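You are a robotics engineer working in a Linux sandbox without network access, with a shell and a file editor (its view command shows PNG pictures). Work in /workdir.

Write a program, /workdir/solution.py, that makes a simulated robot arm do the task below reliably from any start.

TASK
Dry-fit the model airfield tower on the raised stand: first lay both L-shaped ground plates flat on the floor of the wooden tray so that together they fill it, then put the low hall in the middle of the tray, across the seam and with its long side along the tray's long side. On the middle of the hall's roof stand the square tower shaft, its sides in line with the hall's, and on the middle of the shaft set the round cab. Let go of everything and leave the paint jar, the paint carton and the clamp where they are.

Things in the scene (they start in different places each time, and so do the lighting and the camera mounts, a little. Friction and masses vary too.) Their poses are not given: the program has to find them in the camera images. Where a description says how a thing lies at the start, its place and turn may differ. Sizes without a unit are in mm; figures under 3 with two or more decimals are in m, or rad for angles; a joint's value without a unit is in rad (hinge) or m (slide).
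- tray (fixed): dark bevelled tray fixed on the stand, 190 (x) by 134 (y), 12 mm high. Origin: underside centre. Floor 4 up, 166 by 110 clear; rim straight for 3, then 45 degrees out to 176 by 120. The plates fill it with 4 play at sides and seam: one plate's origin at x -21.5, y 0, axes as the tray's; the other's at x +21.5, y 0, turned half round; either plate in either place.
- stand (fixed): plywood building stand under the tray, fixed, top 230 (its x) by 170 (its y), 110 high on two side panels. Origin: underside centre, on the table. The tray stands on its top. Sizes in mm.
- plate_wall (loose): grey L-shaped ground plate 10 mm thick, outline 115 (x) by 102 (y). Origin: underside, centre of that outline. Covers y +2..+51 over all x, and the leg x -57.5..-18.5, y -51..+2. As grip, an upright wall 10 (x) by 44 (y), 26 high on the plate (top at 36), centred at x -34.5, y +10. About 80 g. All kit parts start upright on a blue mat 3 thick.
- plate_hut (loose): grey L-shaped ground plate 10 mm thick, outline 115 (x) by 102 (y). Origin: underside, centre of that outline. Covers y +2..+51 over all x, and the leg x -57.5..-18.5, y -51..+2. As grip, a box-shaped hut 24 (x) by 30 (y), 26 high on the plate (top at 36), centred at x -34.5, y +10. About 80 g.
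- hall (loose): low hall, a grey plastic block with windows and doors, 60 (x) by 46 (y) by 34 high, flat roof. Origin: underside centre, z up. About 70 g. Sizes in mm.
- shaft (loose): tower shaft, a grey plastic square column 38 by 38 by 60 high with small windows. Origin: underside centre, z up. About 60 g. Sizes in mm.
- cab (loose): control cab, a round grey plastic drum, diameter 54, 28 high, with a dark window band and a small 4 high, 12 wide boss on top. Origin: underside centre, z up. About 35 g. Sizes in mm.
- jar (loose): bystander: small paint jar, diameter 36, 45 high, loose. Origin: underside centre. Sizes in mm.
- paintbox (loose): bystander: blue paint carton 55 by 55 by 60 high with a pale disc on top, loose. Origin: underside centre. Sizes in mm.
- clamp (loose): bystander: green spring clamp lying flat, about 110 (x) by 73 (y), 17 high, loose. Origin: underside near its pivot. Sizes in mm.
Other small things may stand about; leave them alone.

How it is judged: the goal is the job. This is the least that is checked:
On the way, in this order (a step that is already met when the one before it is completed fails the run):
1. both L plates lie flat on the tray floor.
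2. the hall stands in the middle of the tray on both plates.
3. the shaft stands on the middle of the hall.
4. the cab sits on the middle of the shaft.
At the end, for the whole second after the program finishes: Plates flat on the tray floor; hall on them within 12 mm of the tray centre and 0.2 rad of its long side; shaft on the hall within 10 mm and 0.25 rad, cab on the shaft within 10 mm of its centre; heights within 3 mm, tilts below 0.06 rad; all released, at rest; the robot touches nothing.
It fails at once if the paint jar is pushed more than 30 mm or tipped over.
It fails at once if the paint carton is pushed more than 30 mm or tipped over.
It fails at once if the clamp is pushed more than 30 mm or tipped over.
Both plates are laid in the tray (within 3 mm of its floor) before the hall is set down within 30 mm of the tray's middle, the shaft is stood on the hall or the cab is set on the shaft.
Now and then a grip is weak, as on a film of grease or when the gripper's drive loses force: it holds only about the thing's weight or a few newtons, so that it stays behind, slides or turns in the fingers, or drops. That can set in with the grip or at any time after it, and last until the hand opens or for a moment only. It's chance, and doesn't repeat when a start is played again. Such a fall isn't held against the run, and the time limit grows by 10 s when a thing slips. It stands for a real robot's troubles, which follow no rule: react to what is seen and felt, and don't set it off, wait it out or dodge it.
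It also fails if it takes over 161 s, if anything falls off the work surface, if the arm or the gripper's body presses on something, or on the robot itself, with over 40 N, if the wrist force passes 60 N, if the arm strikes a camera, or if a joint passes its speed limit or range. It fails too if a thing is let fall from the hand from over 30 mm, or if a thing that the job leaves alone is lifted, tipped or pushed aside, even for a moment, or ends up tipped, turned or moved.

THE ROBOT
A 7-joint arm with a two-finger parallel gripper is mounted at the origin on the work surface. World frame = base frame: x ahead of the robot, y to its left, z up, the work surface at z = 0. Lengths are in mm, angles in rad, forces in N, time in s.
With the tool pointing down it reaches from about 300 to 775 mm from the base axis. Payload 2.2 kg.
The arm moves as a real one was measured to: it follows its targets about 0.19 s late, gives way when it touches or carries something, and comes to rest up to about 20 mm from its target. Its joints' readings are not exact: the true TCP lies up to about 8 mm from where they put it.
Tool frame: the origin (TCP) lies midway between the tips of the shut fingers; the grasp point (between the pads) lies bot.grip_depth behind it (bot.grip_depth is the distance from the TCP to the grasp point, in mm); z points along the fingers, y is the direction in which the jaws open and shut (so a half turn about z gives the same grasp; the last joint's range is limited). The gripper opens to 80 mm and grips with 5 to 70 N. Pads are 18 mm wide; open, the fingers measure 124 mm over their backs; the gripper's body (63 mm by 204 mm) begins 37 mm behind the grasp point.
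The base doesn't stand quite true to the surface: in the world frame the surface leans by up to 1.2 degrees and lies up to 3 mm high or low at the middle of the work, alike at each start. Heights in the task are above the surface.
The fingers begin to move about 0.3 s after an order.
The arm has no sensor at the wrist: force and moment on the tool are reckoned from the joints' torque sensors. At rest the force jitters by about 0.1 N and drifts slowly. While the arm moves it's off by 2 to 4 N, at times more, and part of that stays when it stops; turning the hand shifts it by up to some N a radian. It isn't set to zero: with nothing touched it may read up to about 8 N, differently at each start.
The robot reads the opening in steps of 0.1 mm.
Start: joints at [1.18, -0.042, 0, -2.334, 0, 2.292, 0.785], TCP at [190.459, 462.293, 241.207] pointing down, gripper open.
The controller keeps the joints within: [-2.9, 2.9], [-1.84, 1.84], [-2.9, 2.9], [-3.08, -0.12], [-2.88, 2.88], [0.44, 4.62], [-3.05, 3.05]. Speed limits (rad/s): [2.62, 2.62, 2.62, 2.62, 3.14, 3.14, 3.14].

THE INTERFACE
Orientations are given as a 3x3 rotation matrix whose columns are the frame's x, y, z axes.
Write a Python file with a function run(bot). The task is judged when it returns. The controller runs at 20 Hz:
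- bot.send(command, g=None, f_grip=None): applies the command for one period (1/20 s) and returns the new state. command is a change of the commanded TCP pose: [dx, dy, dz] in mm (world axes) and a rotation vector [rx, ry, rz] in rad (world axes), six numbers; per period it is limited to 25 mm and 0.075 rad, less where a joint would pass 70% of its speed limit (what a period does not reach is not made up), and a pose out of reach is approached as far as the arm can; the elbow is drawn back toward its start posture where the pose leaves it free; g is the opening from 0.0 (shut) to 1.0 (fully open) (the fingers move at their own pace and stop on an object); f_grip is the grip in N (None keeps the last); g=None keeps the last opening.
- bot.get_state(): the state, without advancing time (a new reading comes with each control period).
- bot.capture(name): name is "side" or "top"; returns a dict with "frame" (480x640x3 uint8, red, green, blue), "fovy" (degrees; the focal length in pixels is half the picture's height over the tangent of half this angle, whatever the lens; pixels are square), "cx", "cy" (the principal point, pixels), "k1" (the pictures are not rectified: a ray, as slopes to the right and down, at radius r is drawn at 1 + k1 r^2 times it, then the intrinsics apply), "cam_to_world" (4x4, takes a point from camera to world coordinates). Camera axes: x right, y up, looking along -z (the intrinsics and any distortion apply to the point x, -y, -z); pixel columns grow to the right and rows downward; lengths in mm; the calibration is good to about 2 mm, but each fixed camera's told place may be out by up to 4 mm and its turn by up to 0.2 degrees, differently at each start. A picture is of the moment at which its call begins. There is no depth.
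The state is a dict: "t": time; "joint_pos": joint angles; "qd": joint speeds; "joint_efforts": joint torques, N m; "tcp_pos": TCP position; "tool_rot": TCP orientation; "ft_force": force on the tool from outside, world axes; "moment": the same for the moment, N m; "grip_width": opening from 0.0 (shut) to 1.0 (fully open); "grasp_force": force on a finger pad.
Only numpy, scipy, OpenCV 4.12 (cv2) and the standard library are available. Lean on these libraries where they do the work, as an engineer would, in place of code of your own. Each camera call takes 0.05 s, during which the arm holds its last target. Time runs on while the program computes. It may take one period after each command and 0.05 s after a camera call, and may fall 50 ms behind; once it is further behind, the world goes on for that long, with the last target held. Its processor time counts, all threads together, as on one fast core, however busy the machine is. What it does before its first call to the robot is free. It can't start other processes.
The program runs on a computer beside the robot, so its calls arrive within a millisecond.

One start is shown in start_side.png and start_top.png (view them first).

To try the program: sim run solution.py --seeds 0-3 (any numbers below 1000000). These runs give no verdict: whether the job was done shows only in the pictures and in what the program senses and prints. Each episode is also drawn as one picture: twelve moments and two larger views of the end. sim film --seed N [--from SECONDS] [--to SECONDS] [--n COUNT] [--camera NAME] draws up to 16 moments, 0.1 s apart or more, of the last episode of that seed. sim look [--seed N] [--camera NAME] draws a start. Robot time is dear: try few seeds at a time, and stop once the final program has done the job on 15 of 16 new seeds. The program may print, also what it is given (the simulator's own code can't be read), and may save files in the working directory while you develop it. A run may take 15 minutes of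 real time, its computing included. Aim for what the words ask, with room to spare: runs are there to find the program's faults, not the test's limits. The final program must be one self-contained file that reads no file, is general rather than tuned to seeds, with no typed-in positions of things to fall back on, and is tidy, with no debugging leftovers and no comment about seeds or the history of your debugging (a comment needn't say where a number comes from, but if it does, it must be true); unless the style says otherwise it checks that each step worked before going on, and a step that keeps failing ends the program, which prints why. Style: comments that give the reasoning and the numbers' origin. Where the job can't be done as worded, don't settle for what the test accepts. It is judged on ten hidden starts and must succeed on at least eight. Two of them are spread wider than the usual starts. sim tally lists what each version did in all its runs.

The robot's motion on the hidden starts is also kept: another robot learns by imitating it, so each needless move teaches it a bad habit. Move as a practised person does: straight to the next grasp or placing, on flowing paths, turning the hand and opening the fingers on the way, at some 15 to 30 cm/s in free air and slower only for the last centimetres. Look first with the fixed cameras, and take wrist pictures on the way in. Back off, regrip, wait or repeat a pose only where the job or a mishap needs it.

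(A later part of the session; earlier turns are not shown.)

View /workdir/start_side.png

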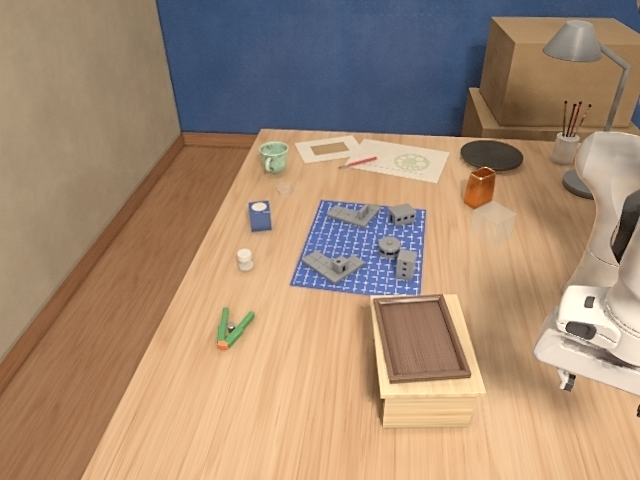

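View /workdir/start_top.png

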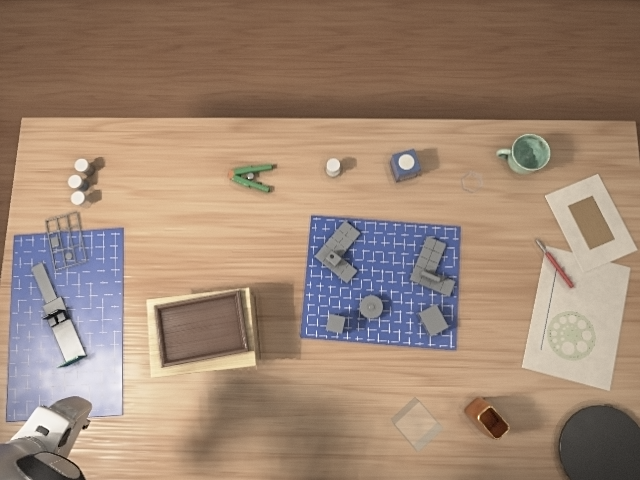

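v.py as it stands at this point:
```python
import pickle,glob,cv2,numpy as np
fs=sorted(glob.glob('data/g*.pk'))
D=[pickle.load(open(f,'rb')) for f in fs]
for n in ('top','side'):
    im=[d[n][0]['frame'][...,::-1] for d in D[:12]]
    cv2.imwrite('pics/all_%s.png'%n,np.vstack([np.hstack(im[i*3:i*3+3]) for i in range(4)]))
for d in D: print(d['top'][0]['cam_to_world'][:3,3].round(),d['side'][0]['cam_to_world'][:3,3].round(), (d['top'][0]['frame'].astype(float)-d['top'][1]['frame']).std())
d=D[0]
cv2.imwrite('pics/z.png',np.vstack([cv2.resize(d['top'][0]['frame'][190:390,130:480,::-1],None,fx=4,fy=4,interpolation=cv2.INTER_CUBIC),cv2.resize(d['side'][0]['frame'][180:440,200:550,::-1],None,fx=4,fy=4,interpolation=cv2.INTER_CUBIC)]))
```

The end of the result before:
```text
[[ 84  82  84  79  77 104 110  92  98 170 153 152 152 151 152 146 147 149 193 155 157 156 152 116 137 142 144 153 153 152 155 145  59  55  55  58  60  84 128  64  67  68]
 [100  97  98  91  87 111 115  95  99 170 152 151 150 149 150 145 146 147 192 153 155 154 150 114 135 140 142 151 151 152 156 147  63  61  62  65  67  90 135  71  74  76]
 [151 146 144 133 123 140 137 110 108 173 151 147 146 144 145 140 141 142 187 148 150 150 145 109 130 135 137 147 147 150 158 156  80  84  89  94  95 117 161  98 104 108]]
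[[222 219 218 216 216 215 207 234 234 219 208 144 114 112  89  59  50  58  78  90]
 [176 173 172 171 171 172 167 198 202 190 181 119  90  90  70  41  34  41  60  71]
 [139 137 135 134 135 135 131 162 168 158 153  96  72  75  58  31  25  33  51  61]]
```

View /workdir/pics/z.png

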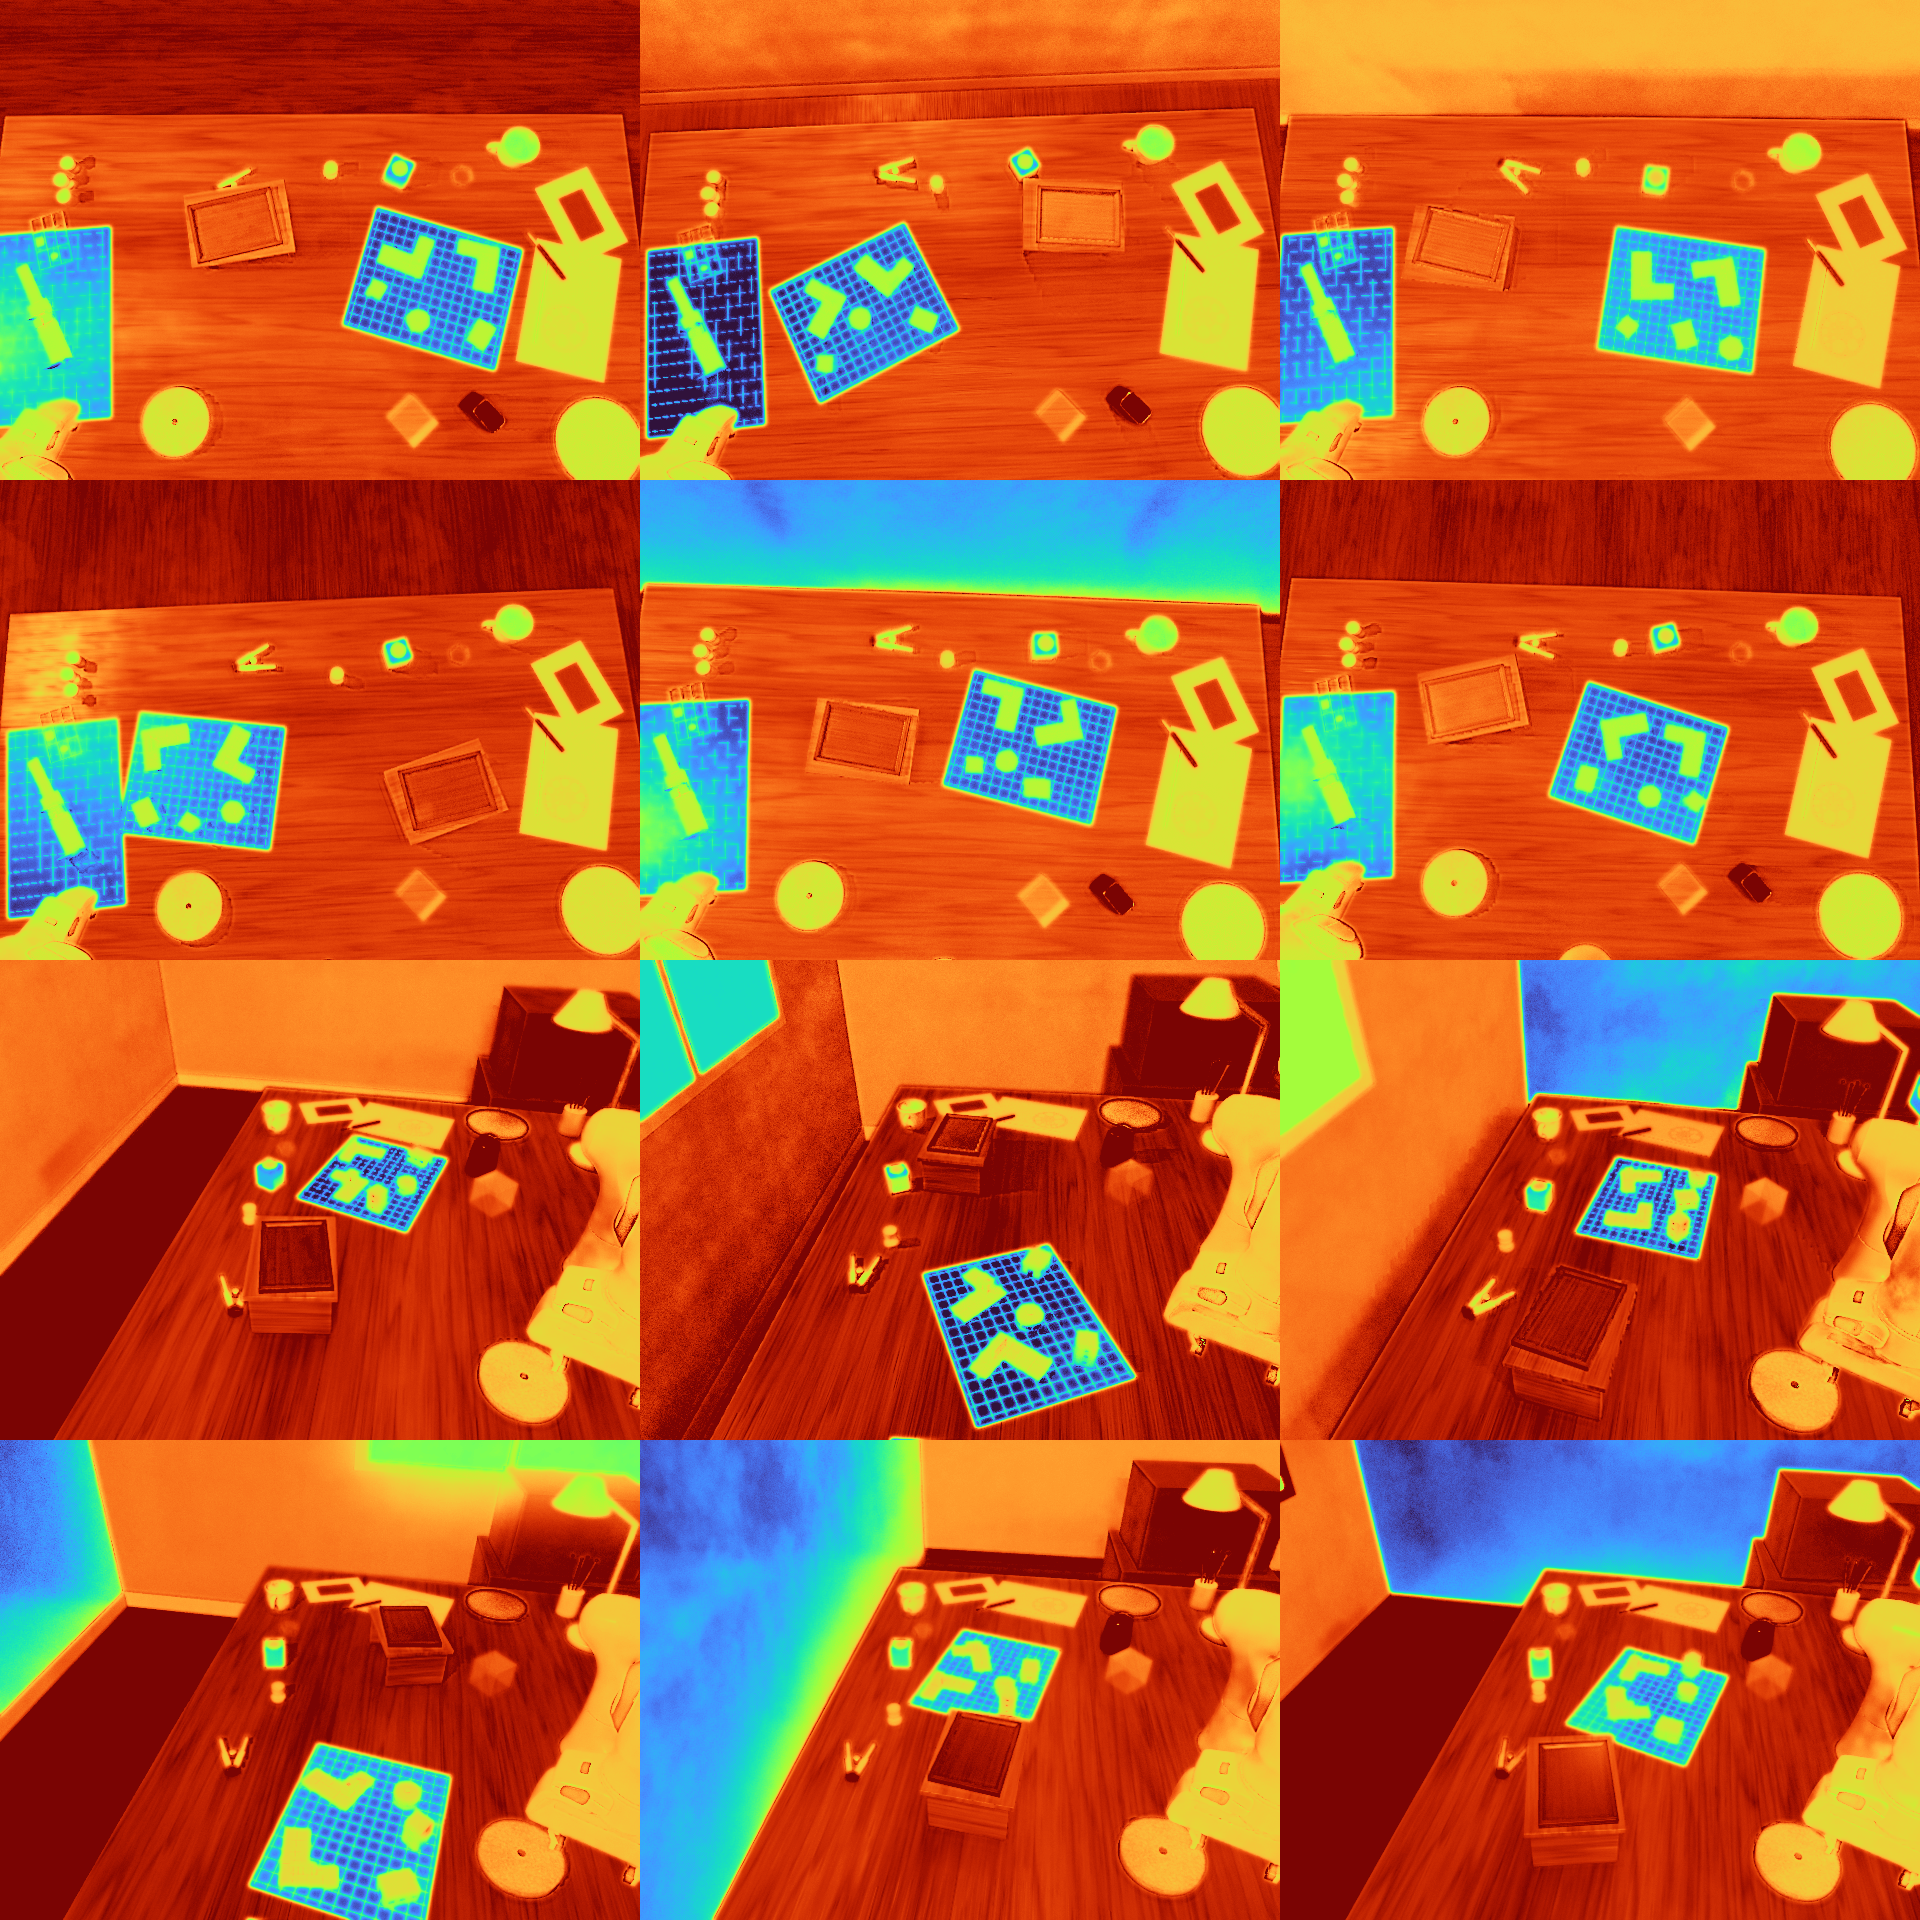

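```bash
cd /workdir; cat > vis.py <<'E'
import itertools
from collections import deque

import cv2
import numpy as np
from scipy import ndimage
from scipy.optimize import least_squares, linear_sum_assignment
from scipy.spatial import ConvexHull
from scipy.spatial.transform import Rotation

cv2.setNumThreads(1)    # all threads' time is charged, so more of them gain nothing


# ---------------------------------------------------------------- geometry

def pose(x=0.0, y=0.0, z=0.0, yaw=0.0):
    c, s = np.cos(yaw), np.sin(yaw)
    return np.array([[c, -s, 0, x], [s, c, 0, y], [0, 0, 1, z], [0, 0, 0, 1.0]])


def frame(rot, pos):
    T = np.eye(4)
    T[:3, :3], T[:3, 3] = rot, pos
    return T


def rot_of(vec):
    return cv2.Rodrigues(np.asarray(vec, float))[0]


def vec_of(rot):
    return Rotation.from_matrix(rot).as_rotvec()


def nudged(T, d):
    """T shifted by d[:3] and turned by d[3:] about its own origin, in table axes."""
    return frame(rot_of(d[3:]) @ T[:3, :3], T[:3, 3] + d[:3])


def apply(T, points):
    return np.asarray(points, float) @ T[:3, :3].T + T[:3, 3]


def yaw_of(T):
    return np.arctan2(T[1, 0], T[0, 0])


def wrap(angle, period=2 * np.pi):
    return (angle + period / 2) % period - period / 2


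inv = np.linalg.inv
norm = np.linalg.norm

TABLE = np.eye(4)


# ---------------------------------------------------------------- shapes

def rect(x0, x1, y0, y1):
    return np.array([[x0, y0], [x1, y0], [x1, y1], [x0, y1]], float)


def box(sx, sy, cx=0.0, cy=0.0):
    return rect(cx - sx / 2, cx + sx / 2, cy - sy / 2, cy + sy / 2)


def disc(diameter, n=24):
    a = np.arange(n) * 2 * np.pi / n
    return diameter / 2 * np.c_[np.cos(a), np.sin(a)]


class Shape:
    """A solid made of upright convex prisms (outline, bottom, top).

    The prisms serve for hiding and collision tests. Points along the edges of
    `drawn` (by default the same prisms), each with its direction and the normals
    of the two faces that meet there, are what is looked for in the pictures.
    """

    def __init__(self, prisms, drawn=None, step=4.0):
        self.prisms = prisms
        self.corners = [np.vstack([np.c_[o, np.full(len(o), z)] for z in (z0, z1)])
                        for o, z0, z1 in prisms]
        self.planes = [np.unique(ConvexHull(c).equations.round(6), axis=0) for c in self.corners]
        up, rows = np.array([0, 0, 1.0]), []
        for outline, z0, z1 in prisms if drawn is None else drawn:
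            ring = np.c_[outline, np.zeros(len(outline))]
            sides = np.roll(ring, -1, 0) - ring
            along = sides / norm(sides, axis=1)[:, None]
            out = np.cross(along, up)
            for i, start in enumerate(ring):
                n = max(1, int(norm(sides[i]) / step))
                for p in start + np.outer((np.arange(n) + 0.5) / n, sides[i]):
                    rows += [(p + z1 * up, along[i], out[i], up), (p + z0 * up, along[i], out[i], -up)]
                for z in np.arange(z0 + step, z1 - step / 2, step):
                    rows.append((start + z * up, up, out[i], out[i - 1]))
        self.points, self.along, self.face_a, self.face_b = np.array(rows).transpose(1, 0, 2)

    def blocks(self, T, starts, ends):
        """Which of the line segments pass through the solid standing at T."""
        back = inv(T)
        a = apply(back, starts)
        d = apply(back, ends) - a
        hit = np.zeros(len(a), bool)
        for planes in self.planes:
            rate = d @ planes[:, :3].T + 1e-9
            t = -(a @ planes[:, :3].T + planes[:, 3] + 0.3) / rate   # 0.3 in: own edges stay visible
            enter = np.where(rate < 0, t, 0).max(1).clip(0)
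            hit |= enter < np.where(rate > 0, t, 1).min(1).clip(None, 1)
        return hit


L_OUTLINE = np.array([[-57.5, -51], [-18.5, -51], [-18.5, 2], [57.5, 2], [57.5, 51], [-57.5, 51]])


def plate_shape(grip_x, grip_y):
    grip = (box(grip_x, grip_y, -34.5, 10), 10, 36)
    return Shape([(rect(-57.5, 57.5, 2, 51), 0, 10), (rect(-57.5, -18.5, -51, 10), 0, 10), grip],
                 drawn=[(L_OUTLINE, 0, 10), grip])


SHAPES = {
    "plate_wall": plate_shape(10, 44),
    "plate_hut": plate_shape(24, 30),
    "hall": Shape([(box(60, 46), 0, 34)]),
    "shaft": Shape([(box(38, 38), 0, 60)]),
    "cab": Shape([(disc(54, 36), 0, 28)]),
    "tray": Shape([(box(190, 134), 0, 12)]),
}
PLATES = ("plate_wall", "plate_hut")
BLOCKS = ("hall", "shaft", "cab")
PERIOD = {"plate_wall": 2 * np.pi, "plate_hut": 2 * np.pi, "hall": np.pi, "shaft": np.pi / 2, "cab": 0.0}
MAT_TOP, STAND_TOP = 3.0, 110.0


# ---------------------------------------------------------------- pictures

class View:
    """One picture with its camera model, in the table frame."""

    def __init__(self, shot, mend=np.eye(4), grey=0.05):
        self.rgb = shot["frame"]
        self.focal = self.rgb.shape[0] / 2 / np.tan(np.radians(shot["fovy"]) / 2)
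        self.centre, self.k1 = np.array([shot["cx"], shot["cy"]]), shot["k1"]
        self.T = mend @ inv(TABLE) @ np.asarray(shot["cam_to_world"])
        rgb = self.rgb.astype(np.float32)
        self.luma = cv2.cvtColor(rgb, cv2.COLOR_RGB2GRAY)
        self.red_blue = rgb[..., 0] - rgb[..., 2]
        self.grey = grey

    @property
    def tint(self):
        """Red minus blue, less the light's own cast: 0 on the kit, < 0 on the mat, > 0 on wood."""
        return self.red_blue - np.float32(self.grey) * self.luma

    def project(self, points, T=None):
        p = apply(inv(self.T if T is None else T), points)
        slope = p[..., :2] * [1, -1] / -p[..., 2:]
        return self.centre + self.focal * slope * (1 + self.k1 * (slope ** 2).sum(-1, keepdims=True))

    def plan(self, image, z):
        """The image redrawn as a map of the level z: rows along x, columns along y."""
        return sample(image, self.project(np.dstack([GRID, np.full(GRID.shape[:2], z)])))

    def silhouette(self, shape, T):
        mask = np.zeros(self.luma.shape, np.uint8)
        for corners in shape.corners:
            px = np.round(self.project(apply(T, corners)) * 16).astype(np.int32)
            cv2.fillConvexPoly(mask, cv2.convexHull(px), 1, shift=4)
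        return mask


CELL = 2.5      # about one pixel of the top camera
GRID = np.dstack(np.meshgrid(np.arange(200, 900, CELL), np.arange(-640, 640, CELL), indexing="ij"))


def sample(image, px):
    return cv2.remap(image, px.astype(np.float32), None, cv2.INTER_LINEAR, borderMode=cv2.BORDER_REPLICATE)


class Edges:
    """The edges of one thing that one camera should see, and how edge-like the
    picture is along each edge point's normal, up to `reach` pixels either way."""

    STEP = 0.25     # pixels

    def __init__(self, view, name, T, reach, covers=(), greys=()):
        shape, eye = SHAPES[name], view.T[:3, 3]
        R = T[:3, :3]
        P = apply(T, shape.points)
        a, b = shape.face_a @ R.T, shape.face_b @ R.T
        front_a, front_b = ((n * (eye - P)).sum(1) > 0 for n in (a, b))
        rim = front_a != front_b
        keep = rim | (front_a & front_b & ((a * b).sum(1) < 0.5))   # a drum's facets are no edges
        if name == "tray":
            keep = rim
        keep = np.flatnonzero(keep)
        for other, at in [(shape, T), *covers, *greys]:
            keep = keep[~other.blocks(at, P[keep], eye)]
        self.view, self.local, P, rim = view, shape.points[keep], P[keep], rim[keep]
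        self.count = len(keep)
        if not self.count:
            return
        self.px = view.project(P)
        along = view.project(P + shape.along[keep] @ R.T) - self.px
        length = norm(along, axis=1)
        self.weight = (length / 0.45).clip(0, 1)     # foreshortened edges cover fewer pixels
        normal = along[:, ::-1] * [1, -1] / length[:, None]
        outward = (a + b)[keep]
        self.normal = normal * np.sign(((view.project(P + outward) - self.px) * normal).sum(1))[:, None]
        # Only where no other grey thing lies behind the edge does the colour change across it.
        beside = P + 4 * outward
        for other, at in [(shape, T), *greys]:
            rim &= ~other.blocks(at, beside + 0.3 * (beside - eye), eye)
        self.rim = rim

        pad = 8
        half = int(reach / self.STEP)
        self.offsets = np.arange(-half, half + 1) * self.STEP
        line = np.arange(-half - pad, half + pad + 1) * self.STEP
        where = self.px[:, None] + line[:, None] * self.normal[:, None]
        side = (self.normal[:, ::-1] * [1, -1])[:, None]
        luma, red_blue = (sum(sample(im, where + k * side) for k in (-0.7, 0, 0.7)) / 3
                          for im in (view.luma, view.red_blue))

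        def across(values, k):
            n = values.shape[1]
            return values[:, pad + k:n - pad + k], values[:, pad - k:n - pad - k]

        outer, inner = across(luma, 3)
        rise = (outer - inner) / (outer + inner + 20)
        if name == "tray":      # dark on pale plywood
            self.score = rise.clip(0) / (rise.clip(0) + 0.2)
        else:
            outer, inner = across(np.abs(red_blue - view.grey * luma), 7)
            colour = (outer - 1.5 * inner).clip(0) * rim[:, None]
            self.score = np.abs(rise) / (np.abs(rise) + 0.1) * 0.7 + colour / (colour + 25)

    def jacobian(self, T):
        """Pixels along the normals per mm and rad of nudging T."""
        P = apply(T, self.local)
        move = np.stack([((self.view.project(P + e) - self.px) * self.normal).sum(1) for e in np.eye(3)], 1)
        return np.hstack([move, np.cross(P - T[:3, 3], move)])

    def found(self):
        """Offset of the best edge point on each normal, and how far to trust it."""
        best = self.score.argmax(1)
        inside = (best > 0) & (best < len(self.offsets) - 1)
        return self.offsets[best], self.weight * self.score.max(1) * inside


def search(views, name, T, spans, covers=(), greys=()):
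    """Try a grid of nudges of T (spans: six lists of values); return the best pose and its mean score."""
    tries = np.array(list(itertools.product(*spans)), np.float32)
    reach = 2 + 0.6 * (np.abs(tries[:, :3]).max() * 1.5 + 70 * np.abs(tries[:, 3:]).max())
    total, weight = np.zeros(len(tries)), 1e-9
    for view in views:
        e = Edges(view, name, T, reach, covers, greys)
        if e.count:
            shift = tries @ (e.jacobian(T).T / e.STEP).astype(np.float32)
            column = (shift + len(e.offsets) / 2).astype(np.int32).clip(0, len(e.offsets) - 1)
            total += e.score[np.arange(e.count), column] @ e.weight
            weight += e.weight.sum()
    return nudged(T, tries[total.argmax()]), total.max() / weight


def refine(views, name, T, sigma, covers=(), greys=(), prior=None):
    """Robust Gauss-Newton fit to the nearest edges. sigma says how far (mm, rad) each of the
    six freedoms may be expected to lie from `prior`. Returns the pose and its mean score."""
    prior = T if prior is None else prior
    stiffness = np.diag(1 / np.square(sigma))
    score = 0.0
    for reach in (2.0, 1.5, 1.25):
        seen = [e for e in (Edges(v, name, T, reach, covers, greys) for v in views) if e.count]
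        if not seen:
            break
        J = np.vstack([e.jacobian(T) for e in seen])
        offset, trust = np.hstack([e.found() for e in seen])
        away = np.r_[T[:3, 3] - prior[:3, 3], vec_of(T[:3, :3] @ prior[:3, :3].T)]
        d = np.zeros(6)
        for _ in range(4):
            w = trust / (1 + ((offset - J @ d) / 0.6) ** 2)
            d = np.linalg.solve(J.T * w @ J + stiffness, J.T * w @ offset - stiffness @ away)
        T = nudged(T, d)
        score = sum(e.score[:, len(e.offsets) // 2] @ e.weight for e in seen) / sum(e.weight.sum() for e in seen)
    return T, score


FLAT = np.array([10, 10, 1e-3, 1e-5, 1e-5, 0.2])     # a thing lying on a known level


def span(reach, step):
    return np.arange(-round(reach / step), round(reach / step) + 1) * step


def settle(views, name, T, reach=8, turn=0.12, covers=(), greys=()):
    """The pose of a thing known to stand on T's level, near T."""
    turns = span(turn, 0.03) if name != "cab" else [0]
    T, _ = search(views, name, T, [span(reach, 1.5), span(reach, 1.5), [0], [0], [0], turns], covers, greys)
    return refine(views, name, T, FLAT, covers, greys)


def template(outline, yaw, border):
    """A plan-view filter: mean inside the outline minus mean in a border around it."""
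    half = int((norm(outline, axis=1).max() + border) / CELL) + 2
    inside = np.zeros((2 * half + 1,) * 2, np.uint8)
    cells = outline @ pose(yaw=yaw)[:2, :2].T / CELL + half
    cv2.fillPoly(inside, [np.round(cells[:, ::-1] * 16).astype(np.int32)], 1, shift=4)
    ring = cv2.dilate(inside, np.ones((3, 3), np.uint8), iterations=int(border / CELL)) - inside
    return (inside / inside.sum() - ring / ring.sum()).astype(np.float32)


def match(plan, region, outline, yaws, border=8):
    """Best fit of an outline to a plan view with its origin in `region`: (score, x, y, yaw)."""
    window = ndimage.find_objects(region.astype(np.uint8))[0]
    window = tuple(slice(max(0, s.start - 20), s.stop + 20) for s in window)
    best = (-np.inf,)
    for yaw in yaws:
        response = cv2.filter2D(plan[window], -1, template(outline, yaw, border), borderType=cv2.BORDER_CONSTANT)
        _, value, _, (col, row) = cv2.minMaxLoc(response, region[window].astype(np.uint8))
        best = max(best, (value, *GRID[window][row, col], yaw))
    return best


def find_tray(top):
    """The tray is the one dark, warm-coloured rectangle of its size with a pale border."""
    luma = top.plan(top.luma, STAND_TOP + 12)
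    warm = top.plan(top.tint / (top.luma + 10), STAND_TOP + 12) > 0.12
    dark = (np.log(np.median(luma) / (luma + 1)).clip(0, 0.7) * warm).astype(np.float32)
    in_reach = (norm(GRID, axis=2) < 800) & (GRID[..., 0] < 760)
    core = ndimage.minimum_filter(ndimage.uniform_filter(dark, 3), 30) * in_reach
    _, x, y, yaw = match(dark, core > 0.6 * core.max(), box(190, 134), np.radians(np.arange(0, 180, 4)))
    return settle([top], "tray", pose(x, y, STAND_TOP, yaw))


def greyness(view):
    """1 where the picture has the kit's colour, 0 on mat and wood."""
    return np.exp(-(view.tint / (view.luma + 10) / 0.14) ** 4).astype(np.float32)


def find_kit(top, side):
    """The five parts on the blue mat: {name: (pose, score)}."""
    blue = top.plan(top.tint / (top.luma + 10), MAT_TOP) < -0.18
    # Closing bridges the parts and the printed grid; opening drops the blue carton.
    mat = cv2.morphologyEx(blue.astype(np.uint8), cv2.MORPH_CLOSE, cv2.getStructuringElement(cv2.MORPH_ELLIPSE, (33, 33)))
    mat = cv2.morphologyEx(mat, cv2.MORPH_OPEN, np.ones((41, 41), np.uint8)) > 0
    mat &= norm(GRID, axis=2) < 800
    grey = cv2.morphologyEx(greyness(top), cv2.MORPH_OPEN, np.ones((3, 3), np.uint8))
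    found, plates = {}, []
    for _ in PLATES:
        _, x, y, yaw = match(top.plan(grey, MAT_TOP + 10), mat, L_OUTLINE, np.radians(np.arange(0, 360, 6)))
        fits = [settle([top], name, pose(x, y, MAT_TOP, yaw)) for name in PLATES]
        plates.append(fits)
        grey = grey * (1 - cv2.dilate(top.silhouette(SHAPES["plate_hut"], fits[0][0]), np.ones((3, 3), np.uint8)))
    spots = []
    depth = ndimage.distance_transform_edt(top.plan(grey, MAT_TOP + 30) > 0.5) * CELL * mat
    depth = ndimage.gaussian_filter(depth, 1)
    while depth.max() > 11 and len(spots) < 6:
        spot = GRID[np.unravel_index(depth.argmax(), depth.shape)]
        depth[norm(GRID - spot, axis=2) < 40] = 0
        spots.append([max((settle([top], name, pose(*spot, MAT_TOP, yaw), 12, 0.15)
                           for yaw in np.arange(0, max(PERIOD[name], 0.1), np.pi / 10)), key=lambda f: f[1])
                      for name in BLOCKS])
    return plates, spots
E
cat > dv.py <<'E'
import pickle,glob,time
from vis import *
np.set_printoptions(linewidth=200,precision=2,suppress=True)
def load(): return [pickle.load(open(f,'rb')) for f in sorted(glob.glob('data/g*.pk'))]
def overlay(v,items,c,half=(80,80),k=4,covers=()):
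    c=v.project(np.array(c,float)).round().astype(int); 
    M=np.array([[k,0,-k*(c[0]-half[0])],[0,k,-k*(c[1]-half[1])]],float)
    im=cv2.warpAffine(v.rgb[...,::-1].copy(),M,(2*half[0]*k,2*half[1]*k),flags=cv2.INTER_CUBIC)
    for n,T in items:
        e=Edges(v,n,T,2,covers)
        if e.count:
          for p,r in zip(e.px,e.rim):
            q=M@np.r_[p,1]; cv2.circle(im,tuple((q*16).astype(int)),14,(0,0,255) if r else (0,255,255),-1,cv2.LINE_AA,4)
    return im
def sheet(ims,n,name='z'):
    while len(ims)%n: ims.append(ims[0]*0)
    cv2.imwrite('pics/%s.png'%name,np.vstack([np.hstack(ims[i:i+n]) for i in range(0,len(ims),n)]))
E
cat > t1.py <<'E'
from dv import *
ims=[]
for d in load():
    top,side=View(d['top'][0]),View(d['side'][0])
    t=time.time(); T,s=find_tray(top); t1=time.time(); pl,sp=find_kit(top,side)
    print(T[:3,3],round(yaw_of(T),2),round(s,2),'t %.2f %.2f'%(t1-t,time.time()-t1))
    print(np.array([[f[1] for f in r] for r in pl]).tolist().__repr__()[:0],np.array([[f[1] for f in r] for r in pl]).ravel(),'|',*np.array([[f[1] for f in r] for r in sp]))
    it=[('tray',T)]+[(PLATES[np.argmax([f[1] for f in r])],max(r,key=lambda f:f[1])[0]) for r in pl]+[(BLOCKS[np.argmax([f[1] for f in r])],max(r,key=lambda f:f[1])[0]) for r in sp]
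    ims.append(overlay(top,it,[570,0,0],(215,100),2))
sheet(ims,2)
E
python3 t1.py
```

View /workdir/pics/z.png

```text
[638.54 173.82 110.  ] 1.8 0.52 t 0.17 2.35
 [0.62 0.6  0.63 0.67] | [0.38 0.34 0.35] [0.37 0.25 0.3 ] [0.49 0.51 0.73] [0.62 0.39 0.45] [0.38 0.39 0.41] [0.46 0.67 0.47]
[ 645.41 -273.02  110.  ] 1.47 0.45 t 0.13 1.58
 [0.64 0.6  0.61 0.66] | [0.33 0.31 0.34] [0.44 0.49 0.68] [0.33 0.25 0.33] [0.79 0.47 0.53] [0.41 0.54 0.44]
[481.32 242.57 110.  ] 1.25 0.47 t 0.25 2.27
 [0.59 0.62 0.63 0.6 ] | [0.37 0.34 0.35] [0.32 0.27 0.33] [0.45 0.45 0.7 ] [0.74 0.43 0.47] [0.4  0.51 0.39] [0.36 0.42 0.39]
[ 631.97 -286.79  110.  ] 1.32 0.45 t 0.16 1.80
 [0.63 0.67 0.69 0.65] | [0.33 0.31 0.35] [0.39 0.29 0.38] [0.53 0.48 0.78] [0.78 0.47 0.56] [0.51 0.67 0.5 ]
[ 541.74 -247.03  110.  ] 1.24 0.5 t 0.14 1.88
 [0.62 0.59 0.56 0.59] | [0.49 0.45 0.73] [0.34 0.26 0.31] [0.63 0.44 0.45] [0.35 0.36 0.25] [0.45 0.64 0.43] [0.36 0.35 0.35]
[659.8  180.73 110.  ] 1.32 0.5 t 0.16 2.32
 [0.62 0.66 0.7  0.65] | [0.4  0.39 0.42] [0.31 0.35 0.31] [0.39 0.29 0.38] [0.48 0.46 0.76] [0.73 0.49 0.57] [0.44 0.55 0.43]
[597.38 291.92 110.  ] 1.35 0.35 t 0.14 2.11
 [0.64 0.6  0.57 0.61] | [0.23 0.21 0.26] [0.41 0.46 0.62] [0.35 0.22 0.34] [0.62 0.46 0.42] [0.31 0.3  0.27] [0.41 0.68 0.44]
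[ 587.4  -278.62  110.  ] 1.75 0.51 t 0.13 1.75
 [0.65 0.69 0.71 0.67] | [0.34 0.29 0.32] [0.5  0.55 0.8 ] [0.8  0.54 0.54] [0.37 0.35 0.35] [0.51 0.62 0.44]
[ 440.16 -280.69  110.  ] 1.76 0.47 t 0.12 1.91
 [0.69 0.72 0.64 0.63] | [0.4  0.38 0.39] [0.51 0.52 0.72] [0.36 0.33 0.32] [0.29 0.28 0.33] [0.62 0.4  0.46] [0.42 0.56 0.45]
[555.7  193.52 110.  ] 1.42 0.44 t 0.16 2.13
 [0.62 0.59 0.62 0.67] | [0.35 0.28 0.33] [0.48 0.45 0.72] [0.61 0.4  0.46] [0.37 0.4  0.37] [0.45 0.65 0.49]
[420.46 147.02 110.  ] 1.34 0.42 t 0.22 2.62
 [0.6  0.63 0.68 0.65] | [0.33 0.36 0.35] [0.47 0.51 0.7 ] [0.38 0.31 0.34] [0.77 0.42 0.54] [0.44 0.53 0.41] [0.39 0.41 0.42]
[618.16 280.99 110.  ] 1.82 0.42 t 0.34 2.27
 [0.52 0.55 0.65 0.59] | [0.37 0.34 0.34] [0.34 0.3  0.38] [0.4  0.32 0.36] [0.42 0.38 0.67] [0.72 0.43 0.41] [0.42 0.42 0.36]
```

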